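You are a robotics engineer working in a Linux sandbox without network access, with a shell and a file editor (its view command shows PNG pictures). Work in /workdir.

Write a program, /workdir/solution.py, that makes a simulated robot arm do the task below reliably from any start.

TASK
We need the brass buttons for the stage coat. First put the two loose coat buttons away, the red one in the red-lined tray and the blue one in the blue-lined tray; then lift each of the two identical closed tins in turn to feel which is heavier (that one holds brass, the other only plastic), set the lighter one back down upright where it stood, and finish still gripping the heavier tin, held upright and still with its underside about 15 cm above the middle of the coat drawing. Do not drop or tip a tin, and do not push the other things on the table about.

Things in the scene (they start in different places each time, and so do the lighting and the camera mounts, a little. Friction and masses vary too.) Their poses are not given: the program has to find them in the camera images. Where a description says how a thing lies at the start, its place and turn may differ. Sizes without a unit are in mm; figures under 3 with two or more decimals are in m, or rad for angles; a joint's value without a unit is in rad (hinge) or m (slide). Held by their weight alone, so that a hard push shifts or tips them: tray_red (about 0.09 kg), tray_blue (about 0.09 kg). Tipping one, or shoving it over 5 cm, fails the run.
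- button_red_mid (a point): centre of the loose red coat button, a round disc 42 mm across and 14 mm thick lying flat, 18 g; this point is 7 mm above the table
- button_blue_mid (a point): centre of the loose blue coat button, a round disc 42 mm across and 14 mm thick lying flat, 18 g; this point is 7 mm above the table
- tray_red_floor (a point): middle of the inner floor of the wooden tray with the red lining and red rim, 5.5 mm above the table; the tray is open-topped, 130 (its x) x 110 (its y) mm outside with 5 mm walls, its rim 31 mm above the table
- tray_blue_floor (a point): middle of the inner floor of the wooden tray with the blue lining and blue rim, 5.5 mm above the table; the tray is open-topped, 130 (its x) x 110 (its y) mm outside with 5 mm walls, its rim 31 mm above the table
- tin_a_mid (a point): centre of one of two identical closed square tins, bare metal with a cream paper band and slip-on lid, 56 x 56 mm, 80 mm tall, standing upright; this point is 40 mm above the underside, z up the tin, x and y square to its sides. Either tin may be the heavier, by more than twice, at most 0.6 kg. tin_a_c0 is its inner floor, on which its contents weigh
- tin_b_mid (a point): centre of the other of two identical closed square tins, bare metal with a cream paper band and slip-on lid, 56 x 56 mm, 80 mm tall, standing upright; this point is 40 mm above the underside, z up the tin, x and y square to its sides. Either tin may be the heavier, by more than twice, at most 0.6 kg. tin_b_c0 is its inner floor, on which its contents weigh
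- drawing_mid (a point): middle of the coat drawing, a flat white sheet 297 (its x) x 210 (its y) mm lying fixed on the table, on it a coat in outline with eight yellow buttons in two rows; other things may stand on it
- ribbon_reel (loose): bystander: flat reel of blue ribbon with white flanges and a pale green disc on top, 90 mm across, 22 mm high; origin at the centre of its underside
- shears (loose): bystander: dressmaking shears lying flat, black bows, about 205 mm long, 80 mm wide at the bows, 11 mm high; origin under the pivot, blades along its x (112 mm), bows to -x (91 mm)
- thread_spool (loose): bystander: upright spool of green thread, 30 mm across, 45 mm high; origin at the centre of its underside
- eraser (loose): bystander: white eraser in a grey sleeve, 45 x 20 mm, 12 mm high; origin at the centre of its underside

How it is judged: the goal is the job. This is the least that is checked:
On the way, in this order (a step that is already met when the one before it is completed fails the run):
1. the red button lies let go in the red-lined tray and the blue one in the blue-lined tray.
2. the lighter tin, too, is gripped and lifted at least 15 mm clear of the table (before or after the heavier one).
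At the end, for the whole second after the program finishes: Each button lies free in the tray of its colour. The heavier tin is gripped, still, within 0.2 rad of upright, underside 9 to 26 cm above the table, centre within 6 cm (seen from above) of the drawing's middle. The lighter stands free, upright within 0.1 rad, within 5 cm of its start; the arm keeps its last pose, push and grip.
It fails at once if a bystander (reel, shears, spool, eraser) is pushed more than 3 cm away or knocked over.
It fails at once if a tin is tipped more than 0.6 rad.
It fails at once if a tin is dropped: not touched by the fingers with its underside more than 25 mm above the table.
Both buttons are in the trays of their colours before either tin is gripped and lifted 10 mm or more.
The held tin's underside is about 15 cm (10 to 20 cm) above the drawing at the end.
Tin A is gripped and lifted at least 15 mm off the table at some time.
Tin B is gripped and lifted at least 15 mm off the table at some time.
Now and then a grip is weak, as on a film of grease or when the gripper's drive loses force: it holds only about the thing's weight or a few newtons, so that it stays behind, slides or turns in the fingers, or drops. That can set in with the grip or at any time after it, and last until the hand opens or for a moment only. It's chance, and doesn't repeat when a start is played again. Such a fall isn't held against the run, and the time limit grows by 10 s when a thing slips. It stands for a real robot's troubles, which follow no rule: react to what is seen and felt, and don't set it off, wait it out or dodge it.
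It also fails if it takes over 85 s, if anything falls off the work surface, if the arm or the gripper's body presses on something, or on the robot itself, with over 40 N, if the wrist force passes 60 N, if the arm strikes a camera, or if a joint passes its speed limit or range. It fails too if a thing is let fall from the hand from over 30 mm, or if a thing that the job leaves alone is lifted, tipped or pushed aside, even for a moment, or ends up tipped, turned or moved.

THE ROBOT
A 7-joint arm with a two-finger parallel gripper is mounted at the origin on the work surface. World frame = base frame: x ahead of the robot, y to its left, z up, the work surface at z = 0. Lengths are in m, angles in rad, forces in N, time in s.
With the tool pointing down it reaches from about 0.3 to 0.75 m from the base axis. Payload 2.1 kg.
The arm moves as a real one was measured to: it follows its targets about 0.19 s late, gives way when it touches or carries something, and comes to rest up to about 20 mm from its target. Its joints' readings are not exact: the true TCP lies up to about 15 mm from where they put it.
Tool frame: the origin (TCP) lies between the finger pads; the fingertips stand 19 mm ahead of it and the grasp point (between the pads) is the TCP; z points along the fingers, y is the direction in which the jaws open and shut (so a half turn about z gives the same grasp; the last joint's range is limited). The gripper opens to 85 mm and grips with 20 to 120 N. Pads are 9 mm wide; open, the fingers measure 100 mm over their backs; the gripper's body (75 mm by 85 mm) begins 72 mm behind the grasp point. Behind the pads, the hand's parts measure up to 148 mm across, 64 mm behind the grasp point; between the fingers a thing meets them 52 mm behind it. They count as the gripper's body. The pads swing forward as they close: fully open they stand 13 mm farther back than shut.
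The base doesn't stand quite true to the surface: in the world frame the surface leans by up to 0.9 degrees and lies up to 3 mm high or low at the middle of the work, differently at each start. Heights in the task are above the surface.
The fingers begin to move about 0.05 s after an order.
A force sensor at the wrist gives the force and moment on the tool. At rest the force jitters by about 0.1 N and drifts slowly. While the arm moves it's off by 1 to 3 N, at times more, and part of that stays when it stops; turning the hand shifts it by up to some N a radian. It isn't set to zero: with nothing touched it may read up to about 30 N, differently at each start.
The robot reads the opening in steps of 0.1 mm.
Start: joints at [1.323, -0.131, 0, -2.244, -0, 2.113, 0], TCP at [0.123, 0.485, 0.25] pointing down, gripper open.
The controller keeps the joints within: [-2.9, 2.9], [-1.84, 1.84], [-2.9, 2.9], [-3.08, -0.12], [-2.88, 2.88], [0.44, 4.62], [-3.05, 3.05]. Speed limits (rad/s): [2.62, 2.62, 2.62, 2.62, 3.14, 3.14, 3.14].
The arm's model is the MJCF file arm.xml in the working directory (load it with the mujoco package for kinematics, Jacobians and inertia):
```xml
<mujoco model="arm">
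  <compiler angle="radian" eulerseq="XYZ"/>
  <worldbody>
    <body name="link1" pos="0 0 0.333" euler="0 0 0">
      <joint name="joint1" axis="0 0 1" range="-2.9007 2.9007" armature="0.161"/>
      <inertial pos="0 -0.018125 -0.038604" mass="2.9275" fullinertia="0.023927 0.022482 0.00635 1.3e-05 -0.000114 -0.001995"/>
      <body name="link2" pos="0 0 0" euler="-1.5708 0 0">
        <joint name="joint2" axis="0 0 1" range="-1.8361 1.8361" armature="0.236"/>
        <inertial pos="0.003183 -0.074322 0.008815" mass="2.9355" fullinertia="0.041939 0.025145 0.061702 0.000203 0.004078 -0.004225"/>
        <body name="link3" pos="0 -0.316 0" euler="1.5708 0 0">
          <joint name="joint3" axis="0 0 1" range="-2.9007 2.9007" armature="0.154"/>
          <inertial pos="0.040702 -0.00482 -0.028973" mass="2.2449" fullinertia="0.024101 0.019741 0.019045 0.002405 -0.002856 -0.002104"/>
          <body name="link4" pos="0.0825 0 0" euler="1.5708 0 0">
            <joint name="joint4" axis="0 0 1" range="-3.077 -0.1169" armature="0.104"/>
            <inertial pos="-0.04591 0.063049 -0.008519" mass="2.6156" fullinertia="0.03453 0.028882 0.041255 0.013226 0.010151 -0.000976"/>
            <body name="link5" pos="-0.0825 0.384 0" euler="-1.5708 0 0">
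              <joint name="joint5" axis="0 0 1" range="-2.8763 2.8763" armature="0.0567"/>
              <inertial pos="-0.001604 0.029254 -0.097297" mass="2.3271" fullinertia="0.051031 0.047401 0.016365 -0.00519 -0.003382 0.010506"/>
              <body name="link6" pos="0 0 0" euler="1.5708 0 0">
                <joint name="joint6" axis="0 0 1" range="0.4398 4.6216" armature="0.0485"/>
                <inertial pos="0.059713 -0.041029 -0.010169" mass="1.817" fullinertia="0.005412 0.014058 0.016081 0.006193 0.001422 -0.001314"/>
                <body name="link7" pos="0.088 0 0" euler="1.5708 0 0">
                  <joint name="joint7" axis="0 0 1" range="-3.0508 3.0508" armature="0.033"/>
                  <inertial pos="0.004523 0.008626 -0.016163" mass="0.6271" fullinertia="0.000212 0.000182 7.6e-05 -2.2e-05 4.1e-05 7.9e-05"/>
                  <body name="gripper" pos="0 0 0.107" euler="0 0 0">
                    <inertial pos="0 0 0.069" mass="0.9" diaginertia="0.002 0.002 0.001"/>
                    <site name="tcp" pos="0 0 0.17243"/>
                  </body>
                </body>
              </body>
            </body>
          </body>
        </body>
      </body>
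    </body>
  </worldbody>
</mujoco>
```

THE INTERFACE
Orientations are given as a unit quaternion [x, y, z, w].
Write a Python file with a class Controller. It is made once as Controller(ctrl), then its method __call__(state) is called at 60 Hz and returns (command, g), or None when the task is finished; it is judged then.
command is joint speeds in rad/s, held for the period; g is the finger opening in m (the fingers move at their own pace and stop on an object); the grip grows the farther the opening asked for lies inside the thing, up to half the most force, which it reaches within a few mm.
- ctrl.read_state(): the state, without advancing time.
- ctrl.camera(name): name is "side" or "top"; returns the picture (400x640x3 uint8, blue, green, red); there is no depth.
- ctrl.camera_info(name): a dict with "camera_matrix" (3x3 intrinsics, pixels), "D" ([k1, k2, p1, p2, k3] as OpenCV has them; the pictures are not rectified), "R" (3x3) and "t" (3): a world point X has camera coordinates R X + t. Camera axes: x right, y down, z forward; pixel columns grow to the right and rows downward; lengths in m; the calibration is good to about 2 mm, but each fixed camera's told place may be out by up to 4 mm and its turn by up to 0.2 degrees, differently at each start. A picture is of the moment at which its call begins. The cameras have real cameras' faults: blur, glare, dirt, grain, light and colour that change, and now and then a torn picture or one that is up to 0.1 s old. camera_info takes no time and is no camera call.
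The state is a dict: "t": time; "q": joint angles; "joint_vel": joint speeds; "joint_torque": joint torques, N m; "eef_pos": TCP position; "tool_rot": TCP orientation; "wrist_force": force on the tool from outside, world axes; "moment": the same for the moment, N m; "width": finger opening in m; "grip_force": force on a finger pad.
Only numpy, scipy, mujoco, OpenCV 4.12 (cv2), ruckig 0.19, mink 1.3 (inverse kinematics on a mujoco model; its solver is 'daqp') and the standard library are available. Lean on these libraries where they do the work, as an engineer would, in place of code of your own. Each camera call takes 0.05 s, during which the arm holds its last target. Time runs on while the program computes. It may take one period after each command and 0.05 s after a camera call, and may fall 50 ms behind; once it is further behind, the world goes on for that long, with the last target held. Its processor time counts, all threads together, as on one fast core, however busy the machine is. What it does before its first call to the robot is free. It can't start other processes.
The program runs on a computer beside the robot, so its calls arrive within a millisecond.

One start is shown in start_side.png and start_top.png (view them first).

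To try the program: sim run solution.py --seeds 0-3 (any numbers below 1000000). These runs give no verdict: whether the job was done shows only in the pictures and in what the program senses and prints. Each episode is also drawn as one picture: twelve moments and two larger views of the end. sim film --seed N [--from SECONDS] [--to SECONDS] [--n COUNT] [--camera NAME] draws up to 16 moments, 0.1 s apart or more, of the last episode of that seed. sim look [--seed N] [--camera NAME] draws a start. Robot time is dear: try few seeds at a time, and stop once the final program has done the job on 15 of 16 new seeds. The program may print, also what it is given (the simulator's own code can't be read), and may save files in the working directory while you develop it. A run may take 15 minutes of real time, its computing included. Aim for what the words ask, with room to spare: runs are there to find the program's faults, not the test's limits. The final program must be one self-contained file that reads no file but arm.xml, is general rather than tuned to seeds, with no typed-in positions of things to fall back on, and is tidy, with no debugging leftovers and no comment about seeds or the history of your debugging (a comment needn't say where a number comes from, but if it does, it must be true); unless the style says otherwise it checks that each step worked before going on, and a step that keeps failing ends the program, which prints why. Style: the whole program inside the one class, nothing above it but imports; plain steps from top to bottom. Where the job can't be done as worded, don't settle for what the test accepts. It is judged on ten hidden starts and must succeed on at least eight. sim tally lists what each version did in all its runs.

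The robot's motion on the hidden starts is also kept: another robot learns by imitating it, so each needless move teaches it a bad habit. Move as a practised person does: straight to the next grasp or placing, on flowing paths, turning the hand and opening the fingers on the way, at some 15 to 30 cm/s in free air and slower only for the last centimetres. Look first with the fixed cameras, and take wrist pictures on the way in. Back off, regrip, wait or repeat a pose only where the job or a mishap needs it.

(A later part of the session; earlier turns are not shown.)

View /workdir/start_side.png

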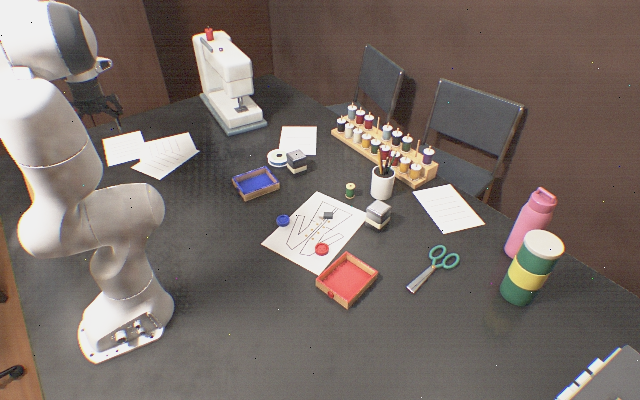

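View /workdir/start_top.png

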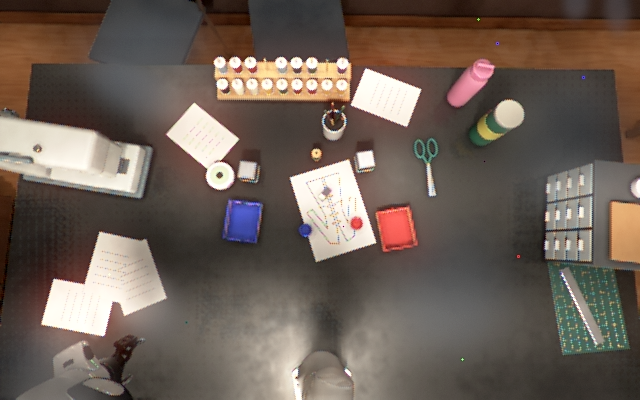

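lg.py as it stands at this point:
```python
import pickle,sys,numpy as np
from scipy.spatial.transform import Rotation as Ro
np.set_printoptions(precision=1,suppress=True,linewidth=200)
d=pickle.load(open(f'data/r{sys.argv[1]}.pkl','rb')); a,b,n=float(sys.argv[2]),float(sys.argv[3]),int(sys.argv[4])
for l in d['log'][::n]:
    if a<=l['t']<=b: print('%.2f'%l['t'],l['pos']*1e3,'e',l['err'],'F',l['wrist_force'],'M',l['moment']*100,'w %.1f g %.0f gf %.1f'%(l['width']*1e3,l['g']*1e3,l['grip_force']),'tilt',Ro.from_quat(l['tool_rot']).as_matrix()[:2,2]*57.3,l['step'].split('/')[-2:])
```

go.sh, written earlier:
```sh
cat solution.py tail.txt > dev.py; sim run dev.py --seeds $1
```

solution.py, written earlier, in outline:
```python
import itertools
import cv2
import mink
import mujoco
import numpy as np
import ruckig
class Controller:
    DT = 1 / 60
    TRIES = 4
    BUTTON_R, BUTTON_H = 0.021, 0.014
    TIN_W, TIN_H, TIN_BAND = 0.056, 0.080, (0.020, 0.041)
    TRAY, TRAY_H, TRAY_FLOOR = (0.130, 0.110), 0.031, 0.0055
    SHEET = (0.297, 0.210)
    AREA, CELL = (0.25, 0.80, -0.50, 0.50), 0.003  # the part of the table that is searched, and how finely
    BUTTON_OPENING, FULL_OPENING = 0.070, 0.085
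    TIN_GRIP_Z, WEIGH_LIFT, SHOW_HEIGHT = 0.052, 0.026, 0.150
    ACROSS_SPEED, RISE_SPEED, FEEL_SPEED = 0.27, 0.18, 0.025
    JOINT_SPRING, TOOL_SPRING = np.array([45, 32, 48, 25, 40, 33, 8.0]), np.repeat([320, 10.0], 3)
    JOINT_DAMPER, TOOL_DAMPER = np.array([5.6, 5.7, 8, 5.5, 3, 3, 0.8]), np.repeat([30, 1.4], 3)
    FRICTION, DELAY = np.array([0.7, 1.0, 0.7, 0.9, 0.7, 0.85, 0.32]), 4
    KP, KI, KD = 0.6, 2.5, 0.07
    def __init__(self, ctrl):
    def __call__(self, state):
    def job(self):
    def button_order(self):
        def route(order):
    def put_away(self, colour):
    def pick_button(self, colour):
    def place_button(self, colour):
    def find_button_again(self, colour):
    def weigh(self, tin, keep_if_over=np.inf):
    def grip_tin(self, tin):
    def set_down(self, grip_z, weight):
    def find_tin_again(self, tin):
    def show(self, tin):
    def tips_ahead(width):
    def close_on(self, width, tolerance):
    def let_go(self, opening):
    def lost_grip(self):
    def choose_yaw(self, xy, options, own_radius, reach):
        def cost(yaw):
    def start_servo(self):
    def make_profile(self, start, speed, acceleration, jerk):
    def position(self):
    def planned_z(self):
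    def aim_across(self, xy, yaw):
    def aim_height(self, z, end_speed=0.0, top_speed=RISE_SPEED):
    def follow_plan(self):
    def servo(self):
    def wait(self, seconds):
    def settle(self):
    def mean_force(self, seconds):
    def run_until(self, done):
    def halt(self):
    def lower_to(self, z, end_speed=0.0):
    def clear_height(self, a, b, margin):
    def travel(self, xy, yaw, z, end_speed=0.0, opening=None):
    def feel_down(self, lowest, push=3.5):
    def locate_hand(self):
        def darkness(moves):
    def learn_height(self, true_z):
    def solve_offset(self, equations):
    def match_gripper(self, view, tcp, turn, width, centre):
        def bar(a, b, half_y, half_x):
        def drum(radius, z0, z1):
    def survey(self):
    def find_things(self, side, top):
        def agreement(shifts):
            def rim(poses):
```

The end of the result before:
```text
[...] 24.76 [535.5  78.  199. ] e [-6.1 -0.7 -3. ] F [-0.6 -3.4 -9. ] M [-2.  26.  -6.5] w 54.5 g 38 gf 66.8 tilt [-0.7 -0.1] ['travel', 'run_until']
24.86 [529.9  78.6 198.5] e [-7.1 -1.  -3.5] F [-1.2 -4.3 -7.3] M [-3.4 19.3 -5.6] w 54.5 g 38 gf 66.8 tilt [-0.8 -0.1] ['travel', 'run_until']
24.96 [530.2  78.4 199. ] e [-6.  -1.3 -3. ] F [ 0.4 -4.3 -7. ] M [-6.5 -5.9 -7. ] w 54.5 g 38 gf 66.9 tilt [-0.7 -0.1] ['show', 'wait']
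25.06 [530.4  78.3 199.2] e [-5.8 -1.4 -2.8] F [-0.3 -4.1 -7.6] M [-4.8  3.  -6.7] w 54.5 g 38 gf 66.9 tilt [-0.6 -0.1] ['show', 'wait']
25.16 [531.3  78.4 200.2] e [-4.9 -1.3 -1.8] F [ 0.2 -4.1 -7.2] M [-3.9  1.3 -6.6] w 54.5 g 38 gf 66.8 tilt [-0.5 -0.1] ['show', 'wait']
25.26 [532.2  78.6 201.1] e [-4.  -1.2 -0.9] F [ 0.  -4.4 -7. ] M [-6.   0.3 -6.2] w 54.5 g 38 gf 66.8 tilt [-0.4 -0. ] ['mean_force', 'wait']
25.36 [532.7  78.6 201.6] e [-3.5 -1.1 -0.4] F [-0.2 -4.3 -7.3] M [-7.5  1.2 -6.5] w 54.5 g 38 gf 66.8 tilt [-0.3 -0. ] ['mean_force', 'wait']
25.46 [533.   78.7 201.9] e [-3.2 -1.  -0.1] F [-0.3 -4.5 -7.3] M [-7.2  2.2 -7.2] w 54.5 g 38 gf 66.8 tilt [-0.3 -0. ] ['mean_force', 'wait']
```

```bash
cd /workdir; sh go.sh 2-7 | grep -v drawn
```

```text
seed 2: ran (37.07 s, 0.47 s of it while the program computed)
  peaks (forces smoothed over 0.04 s; joint_speed as a share of its limit): {'wrist_N': 19.23, 'joint_speed': 0.43}
  printed:
    0.00 survey 0.79 tins [(array([653.7, 144.8]), 0, 0.77), (array([ 687.2, -105.2]), 3, 0.69)] key 271597
    3.29 hand [-4.3  0.4  2.6] ('cap', array([2.5, 2.3, 0. ]), 0.92, array([-1.4, -0.2]), 0.56) at [440.9 141.6  58.7]
    4.59 feel True 0.38s z 18.3 w 70.0 gf 12
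    4.59 touch offset [-1.3  6.1 -4.5] err [-1. -0.  1.]
    5.16 close True w 38.6 gf 60 yaw 0.87 err [-1.  -0.1  3.6] [ 2.5 -1.1 -1.3] dF [  5.6   1.4 -10.1]
    8.94 feel True 0.75s z 19.1 w 38.6 gf 61
    11.78 feel True 0.52s z 8.6 w 70.0 gf 8
    11.78 touch offset [-1.3  6.1 -1.9] err [-0.5 -0.3  0.3]
    12.34 close True w 38.7 gf 61 yaw 0.00 err [-0.3 -0.3  2.9] [ 2.1  0.  -1.1] dF [ 2.8  0.6 -6.9]
    The red button is not in the fingers; looking for it.
    15.51 feel True 0.40s z 11.1 w 70.0 gf 15
    15.51 touch offset [-1.3  6.1 -1.8] err [-0.8 -0.1  0.2]
    16.07 close True w 38.7 gf 61 yaw -0.17 err [ 0.  -0.3  2.7] [ 2.3  1.1 -1.1] dF [  5.2  -0.6 -10.1]
    19.16 feel True 0.45s z 26.7 w 38.7 gf 66
    22.34 close True w 54.8 gf 65 yaw 0.00 err [-0.3 -0.3  0.1] [ 0.2 -0.5  0.7] dF [ 0.3  0.1 -2.9]
    24.59 feel True 1.22s z 52.8 w 54.8 gf 65
    27.81 close True w 54.8 gf 64 yaw 0.04 err [-0.2  1.2  0.3] [0.5 0.  1.6] dF [-0.6 -0.8 -1.9]
    29.99 feel True 1.13s z 55.4 w 54.5 gf 72
    33.21 close True w 54.8 gf 65 yaw 0.00 err [ 0.1 -1.  -0. ] [ 0.3 -0.3  0.5] dF [ 0.7  0.4 -1. ]
    Done: the tins weigh 5.4 N and 2.1 N; holding the heavier.
    35.59 end [540.1 -12.4 202.1] sheet [543.3 -13.5] F 5.5
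seed 3: ran (34.13 s, 0.36 s of it while the program computed)
  peaks (forces smoothed over 0.04 s; joint_speed as a share of its limit): {'wrist_N': 21.42, 'joint_speed': 0.4}
  printed:
    0.00 survey 0.69 tins [(array([ 621.5, -153.2]), 21, 0.73), (array([618.8, 170.8]), 68, 0.67)] key 42106
    3.34 hand [-8.8 -6.4  1.6] ('cap', array([-3.7, -6. ,  0. ]), 0.83, array([-1.2,  1.6]), 0.51) at [490.8 131.6  59. ]
    4.78 feel True 0.53s z 14.6 w 70.0 gf 4
    4.78 touch offset [-7.1 -3.7 -1.8] err [-1.  -0.5  0.7]
    5.34 close True w 38.6 gf 60 yaw 0.52 err [-1.  -0.5  3.2] [ 2.  -0.5 -1.4] dF [ 5.1  0.8 -8.6]
    9.14 feel True 0.75s z 19.2 w 38.6 gf 62
    11.94 feel True 0.55s z 7.8 w 70.0 gf 10
    11.94 touch offset [-7.1 -3.7  1.6] err [-0.3 -0.4  0.4]
    12.51 close True w 38.7 gf 61 yaw -0.17 err [-0.3 -0.4  2.9] [ 1.7 -1.4 -1.1] dF [ 4.1 -1.3 -9.1]
    15.71 feel True 0.55s z 24.0 w 38.7 gf 65
    18.81 close True w 54.8 gf 68 yaw -0.38 err [-0.6  0.   0. ] [-0.2  0.2  0.5] dF [-4.4 -2.6 15. ]
    21.04 feel True 1.20s z 52.7 w 54.8 gf 66
    24.52 close True w 54.8 gf 64 yaw 0.37 err [-0.4  0.7  0.1] [ 0.8 -0.5  2.2] dF [-0.5 -0.1 -1.5]
    26.82 feel True 1.25s z 53.3 w 54.8 gf 65
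    30.31 close True w 54.8 gf 65 yaw -0.38 err [-0.3 -0.7  0.1] [ 0.2 -0.1  0.9] dF [-0.3 -0.2 -3.6]
    Done: the tins weigh 5.5 N and 2.4 N; holding the heavier.
    32.66 end [507.4  22.3 202.1] sheet [510.5  21.5] F 5.5
seed 4: ran (33.48 s, 0.38 s of it while the program computed)
  peaks (forces smoothed over 0.04 s; joint_speed as a share of its limit): {'wrist_N': 16.67, 'joint_speed': 0.42}
  printed:
    0.00 survey 0.72 tins [(array([ 691.7, -147.7]), 0, 0.69), (array([653.8, 135.7]), 13, 0.55)] key 72108
    3.22 hand [-8.5 -1.4  0.2] ('cap', array([-1.2,  0. ,  0. ]), 0.97, array([-2.2,  1.2]), 0.3) at [464.8 169.1  58.7]
    4.48 feel True 0.37s z 19.0 w 70.0 gf 6
    4.48 touch offset [-5.5  4.9 -7.7] err [-1.   0.2  1.2]
    5.05 close True w 38.4 gf 60 yaw 0.52 err [-0.9  0.1  3.7] [ 2.5 -1.6 -1.3] dF [ 2.9  0.4 -7.2]
    8.78 feel True 0.50s z 25.2 w 38.4 gf 62
    11.58 feel True 0.40s z 12.0 w 70.0 gf 6
    11.58 touch offset [-5.5  4.9 -8.4] err [-1.1 -0.5  0.8]
    12.15 close True w 38.6 gf 60 yaw 0.00 err [-0.6 -0.5  3.2] [ 1.2 -0.5 -1.4] dF [ 4.  -0.7 -7.6]
    15.58 feel True 0.62s z 22.4 w 38.6 gf 61
    18.48 close True w 54.7 gf 67 yaw 0.23 err [-0.4  0.4  0.3] [ 0.2 -0.1  1.1] dF [-1.2 -0.3  3.3]
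    20.75 feel True 1.22s z 53.3 w 54.7 gf 66
    24.10 close True w 54.7 gf 66 yaw 0.00 err [0.1 0.7 0.4] [ 0.9 -0.1  2.2] dF [ 0.2  0.1 -1.5]
    26.40 feel True 1.25s z 53.3 w 54.7 gf 66
    29.75 close True w 54.7 gf 66 yaw 0.23 err [ 0.2 -0.6  0.3] [0.4 0.5 1. ] dF [-0.4 -0.6 -1.5]
    Done: the tins weigh 5.8 N and 2.0 N; holding the heavier.
    32.02 end [511.6  89.6 201.8] sheet [514.7  89.2] F 5.5
seed 5: ran (34.05 s, 0.43 s of it while the program computed)
  peaks (forces smoothed over 0.04 s; joint_speed as a share of its limit): {'wrist_N': 17.7, 'joint_speed': 0.36}
  printed:
    0.00 survey 0.78 tins [(array([679.7, 127.5]), 11, 0.73), (array([ 666.7, -155.7]), 6, 0.65)] key 76402
    3.34 hand [-7.1 -2.8  3.5] ('cap', array([ 0. , -2.5,  0. ]), 0.81, array([-1.6,  0.4]), 0.45) at [476.9 150.   58.9]
    4.61 feel True 0.35s z 20.0 w 70.0 gf 2
    4.61 touch offset [-3.2  4.3 -5.3] err [-0.9 -0.7  1.7]
    5.17 close True w 38.6 gf 61 yaw 0.52 err [-0.5 -0.6  4. ] [ 1.9  0.3 -1.4] dF [  3.9   1.9 -10. ]
    8.99 feel True 0.82s z 17.3 w 38.6 gf 64
    12.06 feel True 0.52s z 8.7 w 70.0 gf 5
    12.06 touch offset [-3.2  4.3 -2.8] err [-0.9 -0.5  0.4]
    12.62 close True w 38.6 gf 60 yaw 0.00 err [-0.6 -0.4  2.9] [ 1.6  2.  -1.1] dF [ 2.9  0.3 -7.8]
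    15.76 feel True 0.37s z 29.6 w 38.6 gf 61
    18.89 close True w 54.8 gf 65 yaw 0.20 err [-0.4  0.3  0.2] [ 0.2 -0.3  0.8] dF [ 0.   0.3 -2.7]
    21.14 feel True 1.22s z 53.0 w 54.8 gf 65
    24.48 close True w 54.7 gf 65 yaw 0.10 err [-0.2  0.7  0.3] [0.6 0.1 1.6] dF [-0.4  0.5 -2.3]
    26.76 feel True 1.23s z 52.8 w 54.7 gf 66
    30.09 close True w 54.8 gf 65 yaw 0.20 err [-0.2 -0.5  0.3] [0.  0.1 0.8] dF [ 0.5 -0.3 -2.6]
    Done: the tins weigh 5.3 N and 2.1 N; holding the heavier.
    32.59 end [509.1 -32.5 202.3] sheet [512.2 -33.8] F 5.1
seed 6: ran (29.24 s, 0.38 s of it while the program computed)
  peaks (forces smoothed over 0.04 s; joint_speed as a share of its limit): {'wrist_N': 21.19, 'joint_speed': 0.39}
  printed:
    0.00 survey 0.72 tins [(array([ 586.5, -169.2]), 4, 0.74), (array([665.7, 234.8]), 18, 0.68)] key 274409
    3.41 hand [-3.8  1.5  1.5] ('cap', array([2.3, 3.5, 0. ]), 0.97, array([-1.4, -0.2]), 0.4) at [438.7  83.1  58.9]
    4.62 feel True 0.32s z 20.4 w 70.0 gf 13
    4.62 touch offset [-0.   8.7 -7.6] err [-1.  -0.2  1.1]
    5.19 close True w 38.6 gf 61 yaw 0.52 err [-1.  -0.3  3.7] [ 2.1 -0.9 -1.2] dF [  7.9   0.8 -11.7]
    8.61 feel True 0.60s z 22.5 w 38.6 gf 62
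    11.68 feel True 0.43s z 10.5 w 70.0 gf 12
    11.68 touch offset [-0.   8.7 -7. ] err [-0.8 -0.1  0.1]
    12.24 close True w 38.7 gf 60 yaw -0.35 err [ 0.  -0.   2.7] [ 1.7 -0.1 -1.1] dF [  4.3  -0.3 -10.6]
    15.56 feel True 0.50s z 24.9 w 38.7 gf 61
    18.39 close True w 54.7 gf 65 yaw 0.31 err [-0.1  0.3  0.3] [0.6 0.5 1.6] dF [-0.1 -0.2 -1.7]
    20.68 feel True 1.23s z 52.9 w 54.7 gf 65
    24.48 close True w 54.7 gf 69 yaw 0.07 err [ 0.2  1.  -0.1] [0.6 0.4 0.6] dF [-3.4  2.6 14.9]
    Done: the tins weigh 2.3 N and 4.9 N; holding the heavier.
    27.79 end [528.1  11.9 201.8] sheet [531.3  13.5] F 5.2
seed 7: ran (28.42 s, 0.34 s of it while the program computed)
  peaks (forces smoothed over 0.04 s; joint_speed as a share of its limit): {'wrist_N': 20.85, 'joint_speed': 0.33}
  printed:
    0.00 survey 0.74 tins [(array([668.5, 152. ]), 66, 0.63), (array([ 589.4, -144.8]), 52, 0.46)] key 105638
    3.27 hand [-10.3  -1.1   2. ] ('cap', array([-4.3,  0. ,  0. ]), 0.91, array([-2.8,  1. ]), 0.43) at [421.6 118.3  58.8]
    4.56 feel True 0.38s z 18.7 w 70.0 gf 10
    4.56 touch offset [-7.1  5.  -5.5] err [-1.   0.2  1. ]
    5.12 close True w 38.6 gf 60 yaw 0.52 err [-1.   0.2  3.6] [ 1.7 -1.8 -1.2] dF [  7.    0.5 -10.7]
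    8.74 feel True 0.77s z 18.6 w 38.6 gf 64
    11.59 feel True 0.47s z 9.9 w 70.0 gf 5
    11.59 touch offset [-7.1  5.  -4.3] err [-0.7 -0.6  0.4]
    12.16 close True w 38.7 gf 60 yaw 0.00 err [ 0.  -0.6  2.8] [ 2.1  0.9 -1.1] dF [ 5.  -0.  -8.4]
    15.32 feel True 0.38s z 29.0 w 38.7 gf 62
    18.32 close True w 54.8 gf 64 yaw -0.42 err [-0.3  0.   0.3] [ 0.7 -0.2  1.9] dF [-1.   0.  -1.2]
    20.62 feel True 1.25s z 52.9 w 54.8 gf 64
    24.04 close True w 55.1 gf 65 yaw -0.66 err [-0.   1.1 -0. ] [ 0.2 -0.   0.6] dF [-1.2  0.2  2. ]
    Done: the tins weigh 1.7 N and 4.4 N; holding the heavier.
    27.02 end [536.9 -57.1 202. ] sheet [540.  -56.5] F 4.6
6 run
```

```bash
cd /workdir; cat > an.py <<'E'
import pickle,sys,numpy as np,itertools
from solution import Controller
from scipy.spatial.transform import Rotation as Ro
np.set_printoptions(precision=1,suppress=True,linewidth=200)
class F:
    def __init__(s,d): s.d=d; s.src=[p for p in d['pics']]
    def camera_info(s,n): return s.d['info'][n]
    def camera(s,n):
        if s.src is None: return s.d['fin'][n][0]
        return s.src.pop(0)[2]
for k in sys.argv[1:]:
    d=pickle.load(open(f'data/r{k}.pkl','rb')); f=F(d); c=Controller(f); c.state=d['log'][0]; c.start_servo(); c.survey(); f.src=None
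    v=c.look('side'),c.look('top'); L=d['log']; o=[]
    for t in c.tins:
        p,q=c.climb(lambda p:.7*c.tin_match(v[0],p)+.3*c.tin_match(v[1],p),[*t['xy'],t['yaw'],0],(.002,.002,.05,0),5)
        if q>.35: o.append(('light tin moved',(p[:2]-t['xy'])*1e3,round((p[2]-t['yaw'])*57.3,1),round(float(q),2)))
    for col,tr in c.trays.items():
        p,q=c.climb(lambda p:c.button_match(v[:1],p,.0055),tr,(.002,.002,0),12); o.append((col,(p[:2]-tr[:2])*1e3,round(float(q),2)))
    seg=[(s,list(g)) for s,g in itertools.groupby(L,key=lambda l:l['step'])]
    for s,g in seg:
        if 'mean_force' in s:
            M=np.mean([np.r_[l['wrist_force'],l['moment']] for l in g],0)
            if 'grip_tin' in s: M0=M
            elif (M-M0)[2]<-3.5: D=M-M0; R=Ro.from_quat(g[0]['tool_rot']).as_matrix(); o.append(('com tool',(R.T@np.array([-D[4]/D[2],D[3]/D[2],0]))[:2]*1e3))
    print(k,*o)
E
python an.py 50183 271597 42106 72108 76402 274409 105638; python lg.py 271597 12.2 15.6 3 | cut -c1-190
```

```text
50183 ('light tin moved', array([0. , 5.2]), np.float64(-1.7), 0.69) ('red', array([0.5, 6.8]), 0.55) ('blue', array([-4.5, -1. ]), 0.42) ('com tool', array([ 5.5, -5.5])) ('com tool', array([ 2.9, -6.7]))
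271597 ('light tin moved', array([0.8, 3.5]), np.float64(-1.8), 0.6) ('red', array([-1.2, -2.3]), 0.43) ('blue', array([-0.6,  6.6]), 0.58) ('com tool', array([-6. , -0.4])) ('com tool', array([-7.1, -3.5]))
42106 ('light tin moved', array([-0.5,  4.8]), np.float64(-0.5), 0.72) ('red', array([-0.3,  7.2]), 0.53) ('blue', array([-5.7, -6.6]), 0.41) ('com tool', array([-8.1,  2.4])) ('com tool', array([-10.2,  -1.3]))
72108 ('light tin moved', array([0.3, 2.3]), np.float64(0.0), 0.69) ('red', array([-24.8,   7.2]), 0.32) ('blue', array([1.7, 5.2]), 0.29) ('com tool', array([ 0.3, -4.6])) ('com tool', array([-1.6, -6.3]))
76402 ('light tin moved', array([1.2, 0.8]), np.float64(-0.1), 0.64) ('red', array([-3.7,  3.1]), 0.57) ('blue', array([26.2,  0.2]), 0.41) ('com tool', array([-4.3, -2.8])) ('com tool', array([-1.3, -4.4]))
274409 ('red', array([1.8, 9.4]), 0.38) ('blue', array([0. , 3.2]), 0.5) ('com tool', array([ 1.1, -7. ])) ('com tool', array([-4.4, -4.8]))
105638 ('light tin moved', array([ 1.7, -0.5]), np.float64(-0.2), 0.37) ('red', array([-2.5,  4.8]), 0.48) ('blue', array([ 9.7, 16.8]), 0.43) ('com tool', array([-11.7,   3.3])) ('com tool', array([-14. ,   5.4]))
12.24 [474.2 -99.2  17.8] e [ 2.6 -0.1 -0.9] F [ 0.2 -2.6 -6. ] M [  4.6 -11.7  -0.4] w 39.8 g 32 gf 38.5 tilt [ 0.4 -0.1] ['pick_button', 'close_on']
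12.29 [474.  -99.1  18.2] e [ 2.3 -0.  -1. ] F [-0.5 -1.8 -6.2] M [17.2 -2.6 -0.7] w 38.7 g 27 gf 60.5 tilt [ 0.4 -0.1] ['pick_button', 'close_on']
12.34 [473.8 -99.1  18.1] e [ 2.1  0.  -1.1] F [-0.4 -2.1 -6.3] M [12.8 -4.8 -0.1] w 38.7 g 23 gf 60.7 tilt [ 0.3 -0.1] ['travel', 'run_until']
12.39 [473.8 -99.1  18.1] e [ 2.1  0.  -1.1] F [-0.6 -2.  -6.1] M [13.9 -1.9  0.1] w 38.7 g 23 gf 60.7 tilt [ 0.3 -0.1] ['travel', 'run_until']
12.44 [473.8 -99.1  18.1] e [ 2.1  0.  -1.2] F [-0.4 -1.9 -6.1] M [14.5 -2.4  1.1] w 38.7 g 23 gf 60.8 tilt [ 0.3 -0.1] ['travel', 'run_until']
12.49 [473.8 -99.1  18.1] e [ 2.1  0.  -1.8] F [-0.5 -2.2 -6.6] M [13.1 -3.5 -1.3] w 40.7 g 23 gf 18.9 tilt [ 0.3 -0.1] ['travel', 'run_until']
12.54 [473.6 -99.   18.4] e [ 1.9  0.1 -3. ] F [-0.6 -2.1 -7.4] M [13.5 -3.4 -1.1] w 41.7 g 23 gf 3.4 tilt [ 0.3 -0.1] ['travel', 'run_until']
12.59 [473.3 -99.   20. ] e [ 1.6  0.1 -4.5] F [-0.8 -2.4 -8.1] M [14.6 -0.7 -2.4] w 42.0 g 23 gf 0.5 tilt [ 0.2 -0.1] ['travel', 'run_until']
12.64 [473.4 -99.   23.6] e [ 1.7  0.1 -5.7] F [-1.1 -2.2 -7. ] M [12.1 -1.  -0.4] w 42.0 g 23 gf 0.4 tilt [ 0.2 -0.1] ['travel', 'run_until']
12.69 [473.8 -99.1  29.5] e [ 2.1  0.  -6.1] F [-0.6 -2.4 -6.8] M [13.8 -2.6  0. ] w 41.8 g 23 gf 0.4 tilt [ 0.2 -0.1] ['travel', 'run_until']
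12.74 [474.1 -99.1  37.1] e [ 2.4 -0.1 -5.7] F [ 0.3 -1.7 -6.1] M [13.1 -5.4 -0.2] w 39.0 g 23 gf 0.0 tilt [ 0.2 -0.1] ['travel', 'run_until']
12.79 [474.1 -99.1  45.7] e [ 2.6 -0.6 -4.7] F [ 0.2 -1.2 -5.9] M [10.5 -4.2 -0.5] w 27.7 g 70 gf 0.0 tilt [ 0.1 -0.1] ['lower_to', 'run_until']
12.84 [473.9 -98.4  54.5] e [ 2.8 -1.3 -3.5] F [ 0.4 -0.7 -5.7] M [ 6.5 -6.2 -1.1] w 23.4 g 70 gf 0.0 tilt [ 0.1 -0.1] ['lower_to', 'run_until']
12.89 [473.6 -96.6  62.9] e [ 3.1 -2.  -2.3] F [-0.9 -1.6 -6. ] M [ 5.3 -7.  -1.5] w 29.4 g 70 gf 0.0 tilt [ 0.1 -0.1] ['lower_to', 'run_until']
12.94 [472.8 -93.2  70.4] e [ 2.8 -2.1 -2. ] F [-0.7 -2.3 -5.3] M [ 6.7 -4.1 -0.6] w 36.8 g 70 gf 0.0 tilt [ 0.1 -0.1] ['lower_to', 'run_until']
12.99 [471.7 -88.8  77.4] e [ 1.9 -1.5 -2.6] F [-0.6 -2.5 -6.2] M [11.1 -0.3 -0.4] w 44.4 g 70 gf 0.0 tilt [ 0.1 -0.1] ['lower_to', 'run_until']
13.04 [470.8 -84.1  84.7] e [ 1.1 -0.6 -3.6] F [-1.3 -1.5 -6.3] M [15.4 -0.5 -0.2] w 51.9 g 70 gf 0.0 tilt [ 0. -0.] ['lower_to', 'run_until']
13.09 [470.4 -79.8  93.1] e [ 0.9  0.2 -4.2] F [ 0.1 -0.8 -6.5] M [18.9 -6.8 -1.5] w 59.4 g 70 gf 0.0 tilt [-0. -0.] ['lower_to', 'run_until']
13.14 [469.9 -76.6 102. ] e [ 0.5  0.9 -4.2] F [ 0.2 -0.7 -5.5] M [21.2 -3.  -2.6] w 66.9 g 70 gf 0.0 tilt [-0.1 -0. ] ['lower_to', 'run_until']
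13.19 [469.2 -74.8 111.2] e [ 0.   1.5 -4.1] F [ 0.2 -1.9 -7. ] M [22.6 -3.1 -0.7] w 69.9 g 70 gf 0.0 tilt [-0.2 -0. ] ['lower_to', 'run_until']
13.24 [468.7 -74.6 120.4] e [-0.3  1.8 -3.9] F [-0.3 -0.7 -6.8] M [20.6 -2.2 -1.1] w 70.0 g 70 gf 0.0 tilt [-0.2  0. ] ['lower_to', 'run_until']
13.29 [468.6 -75.8 129.6] e [-0.3  1.9 -3.5] F [-0.2  0.  -6.1] M [18.5 -3.9 -1. ] w 70.0 g 70 gf 0.0 tilt [-0.2  0. ] ['lower_to', 'run_until']
13.34 [468.6 -78.1 138.4] e [-0.2  1.6 -2.8] F [-0.4 -1.4 -6.9] M [16.3 -5.4 -0.3] w 70.0 g 70 gf 0.0 tilt [-0.2 -0. ] ['lower_to', 'run_until']
13.39 [468.2 -80.8 146.3] e [-0.3  0.9 -1.8] F [ 0.5 -1.6 -6.4] M [11.7 -4.1  0.4] w 70.0 g 70 gf 0.0 tilt [-0.2  0. ] ['lower_to', 'run_until']
13.44 [467.8 -83.5 152.6] e [-0.6  0.2 -0.8] F [-0.6 -1.9 -5.8] M [ 8.5 -3.4 -0.1] w 70.0 g 70 gf 0.0 tilt [-0.2  0. ] ['lower_to', 'run_until']
13.49 [467.6 -85.4 157.1] e [-0.7 -0.6  0.1] F [-0.6 -2.4 -5.3] M [ 5.5 -3.5 -1.7] w 70.0 g 70 gf 0.0 tilt [-0.2  0. ] ['lower_to', 'run_until']
13.54 [467.6 -86.2 159.7] e [-0.5 -0.9  0.7] F [-0.8 -2.3 -5.4] M [ 5.3 -4.9 -0.6] w 70.0 g 70 gf 0.0 tilt [-0.2 -0. ] ['lower_to', 'run_until']
13.59 [467.5 -86.  160.5] e [-0.5 -0.6  0.7] F [-1.1 -2.2 -6.1] M [13.9 -3.1  0.1] w 70.0 g 70 gf 0.0 tilt [-0.1 -0. ] ['find_button_again', 'wait']
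13.64 [467.5 -85.8 160.6] e [-0.5 -0.4  0.6] F [-0.5 -1.6 -6.8] M [16.7  0.8 -0.2] w 70.0 g 70 gf 0.0 tilt [-0.1 -0. ] ['find_button_again', 'wait']
13.69 [467.5 -85.8 160.5] e [-0.5 -0.4  0.5] F [-0.4 -2.1 -6.3] M [10.4 -3.8 -0.1] w 70.0 g 70 gf 0.0 tilt [-0.1 -0. ] ['find_button_again', 'wait']
13.74 [467.5 -85.8 160.5] e [-0.5 -0.4  0.5] F [-0.6 -1.9 -6.6] M [12.9 -3.4 -1.1] w 70.0 g 70 gf 0.0 tilt [-0.1 -0. ] ['find_button_again', 'wait']
13.79 [467.5 -85.8 160.5] e [-0.5 -0.4  0.5] F [-0.4 -1.9 -6.7] M [14.8 -3.3 -1.2] w 70.0 g 70 gf 0.0 tilt [-0.1 -0. ] ['travel', 'run_until']
13.99 [467.5 -85.8 160.6] e [-0.5 -0.4  0.6] F [-0.4 -1.8 -6.4] M [12.9 -2.9 -1.5] w 70.0 g 70 gf 0.0 tilt [-0.1 -0. ] ['travel', 'run_until']
14.04 [467.5 -85.8 160.5] e [-0.6 -0.4  0.6] F [-0.4 -1.8 -6.4] M [12.8 -4.2 -0.3] w 70.0 g 70 gf 0.0 tilt [-0.1 -0. ] ['travel', 'run_until']
14.09 [467.5 -85.8 160.4] e [-0.8  0.2  1.1] F [-0.1 -1.9 -5.8] M [11.1 -5.7  0.2] w 70.0 g 70 gf 0.0 tilt [-0.1 -0. ] ['travel', 'run_until']
14.14 [467.1 -86.  159.4] e [-1.4  1.   1.7] F [-0.  -1.1 -5.1] M [15.7 -5.3  0.6] w 70.0 g 70 gf 0.0 tilt [-0.3  0. ] ['travel', 'run_until']
14.19 [466.6 -86.9 157.1] e [-2.   1.4  2.4] F [-0.8 -1.6 -4.4] M [15.4 -3.1 -0. ] w 70.0 g 70 gf 0.0 tilt [-0.4  0. ] ['travel', 'run_until']
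14.24 [466.7 -88.3 153. ] e [-2.2  1.3  3.2] F [-1.1 -1.8 -5.2] M [15.3 -5.7 -0.5] w 70.0 g 70 gf 0.0 tilt [-0.4  0. ] ['travel', 'run_until']
14.29 [466.9 -89.8 146.9] e [-2.1  1.   3.5] F [ 0.2 -1.2 -6. ] M [12.5 -6.9 -1.4] w 70.0 g 70 gf 0.0 tilt [-0.3  0. ] ['travel', 'run_until']
14.34 [466.7 -91.2 138.8] e [-2.4  0.9  3.3] F [ 0.1 -1.3 -7.1] M [12.3 -5.9 -0.9] w 70.0 g 70 gf 0.0 tilt [-0.3  0. ] ['travel', 'run_until']
14.39 [466.4 -92.4 129.7] e [-3.   0.9  2.8] F [-0.4 -3.  -7.3] M [12.  -3.8 -0.5] w 70.0 g 70 gf 0.0 tilt [-0.3  0. ] ['travel', 'run_until']
14.44 [466.5 -93.6 120.2] e [-3.   1.   2.3] F [-0.6 -2.6 -5.3] M [13.3 -4.1 -0.5] w 70.0 g 70 gf 0.0 tilt [-0.3  0. ] ['travel', 'run_until']
14.49 [467.1 -94.9 110.9] e [-2.6  0.9  2. ] F [-0.1 -2.  -6.6] M [14.4 -5.2 -0.3] w 70.0 g 70 gf 0.0 tilt [-0.2  0. ] ['travel', 'run_until']
14.54 [467.7 -96.2 102.1] e [-2.2  0.9  2.2] F [-2.  -2.5 -7.3] M [13.6 -8.2  0.1] w 70.0 g 70 gf 0.0 tilt [-0.1 -0. ] ['travel', 'run_until']
14.59 [468.  -97.5  93.4] e [-2.   0.8  2.5] F [-1.6 -0.9 -5.2] M [12.8 -7.   0.7] w 70.0 g 70 gf 0.0 tilt [-0.1 -0. ] ['travel', 'run_until']
14.64 [468.4 -98.7  84.9] e [-1.8  0.3  3. ] F [-1.4 -0.9 -5.5] M [10.  -5.4  0.6] w 70.0 g 70 gf 0.0 tilt [-0.1 -0. ] ['travel', 'run_until']
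14.69 [469.  -99.3  76.3] e [-1.3 -0.1  3.4] F [-0.1 -2.4 -5.2] M [ 7.6 -5.5 -0.2] w 70.0 g 70 gf 0.0 tilt [-0.1 -0. ] ['travel', 'run_until']
14.74 [469.4 -99.3  67.6] e [-0.9 -0.1  3.7] F [-0.5 -1.8 -5.1] M [13.9 -9.1 -1.1] w 70.0 g 70 gf 0.0 tilt [-0. -0.] ['travel', 'run_until']
14.79 [469.5 -99.3  58.8] e [-0.8 -0.1  3.9] F [-1.5 -1.9 -5.5] M [12.3 -6.  -1.5] w 70.0 g 70 gf 0.0 tilt [ 0. -0.] ['travel', 'run_until']
14.84 [469.5 -99.3  49.8] e [-0.9 -0.1  3.6] F [-0.8 -1.6 -6.9] M [14.2 -7.  -0.1] w 70.0 g 70 gf 0.0 tilt [-0. -0.] ['travel', 'run_until']
14.89 [469.3 -99.3  41.1] e [-1.  -0.1  2.8] F [-0.4 -1.3 -6.8] M [13.1 -6.8 -0.7] w 70.0 g 70 gf 0.0 tilt [-0. -0.] ['travel', 'run_until']
14.94 [469.1 -99.2  33.2] e [-1.2 -0.   1.6] F [-1.9 -3.1 -7.4] M [13.  -4.4  0.5] w 70.0 g 70 gf 0.0 tilt [-0. -0.] ['travel', 'run_until']
14.99 [469.  -99.2  26.9] e [-1.3  0.   0.3] F [-1.7 -2.2 -7.5] M [15.2 -4.9 -0.2] w 70.0 g 70 gf 0.0 tilt [-0. -0.] ['travel', 'run_until']
15.04 [469.1 -99.2  22.6] e [-1.2 -0.  -0.7] F [-1.1 -2.4 -7.3] M [12.8 -5.4  1.4] w 70.0 g 70 gf 0.0 tilt [-0. -0.] ['travel', 'run_until']
15.09 [469.3 -99.3  20.2] e [-1.  -0.1 -1. ] F [-1.5 -1.4 -6.9] M [12.6 -6.4 -0.2] w 70.0 g 70 gf 0.0 tilt [-0. -0.] ['travel', 'run_until']
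15.14 [469.5 -99.3  19. ] e [-0.8 -0.1 -0.7] F [-0.5 -1.7 -6.4] M [13.6 -7.4  0.1] w 70.0 g 70 gf 0.0 tilt [-0. -0.] ['pick_button', 'feel_down']
15.19 [469.5 -99.3  18.4] e [-0.8 -0.1  0. ] F [-0.7 -1.6 -6.4] M [13.8 -7.7 -1.2] w 70.0 g 70 gf 0.0 tilt [-0. -0.] ['pick_button', 'feel_down']
15.24 [469.5 -99.3  17.8] e [-0.9 -0.1  0.6] F [-1.1 -1.7 -6. ] M [12.5 -6.8 -1. ] w 70.0 g 70 gf 0.0 tilt [-0. -0.] ['pick_button', 'feel_down']
15.29 [469.4 -99.3  16.8] e [-0.9 -0.1  0.9] F [-0.9 -1.8 -5.8] M [14.1 -7.4  0.4] w 70.0 g 70 gf 0.0 tilt [-0. -0.] ['pick_button', 'feel_down']
15.34 [469.3 -99.3  15.6] e [-1.  -0.1  0.9] F [-0.7 -1.6 -5.8] M [13.2 -7.  -0.7] w 70.0 g 70 gf 0.0 tilt [-0. -0.] ['pick_button', 'feel_down']
15.39 [469.3 -99.2  14.2] e [-1.  -0.   0.7] F [-1.  -2.  -5.9] M [13.2 -5.2 -0.1] w 70.0 g 70 gf 0.0 tilt [-0. -0.] ['pick_button', 'feel_down']
15.44 [469.3 -99.3  12.7] e [-1.  -0.1  0.5] F [-0.5 -1.7 -6. ] M [13.3 -6.5  0. ] w 70.0 g 70 gf 0.0 tilt [-0. -0.] ['pick_button', 'feel_down']
15.49 [469.4 -99.3  11.2] e [-1.  -0.1  0.3] F [-2.5 -1.1  1.2] M [58.1 26.6  2.9] w 70.0 g 70 gf 4.3 tilt [-0.1 -0. ] ['pick_button', 'feel_down']
15.54 [469.9 -99.4  11.5] e [-0.4 -0.2  1.8] F [-0.9 -1.8 -6.1] M [15.6 -5.3 -1.3] w 70.0 g 70 gf 0.0 tilt [ 0. -0.] ['pick_button', 'wait']
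15.59 [470.3 -99.5  11.2] e [-0.  -0.3  2.7] F [-4.9 -1.   8.4] M [ 70.4 110.8  12.4] w 70.0 g 70 gf 7.8 tilt [ 0.1 -0. ] ['pick_button', 'wait']
```

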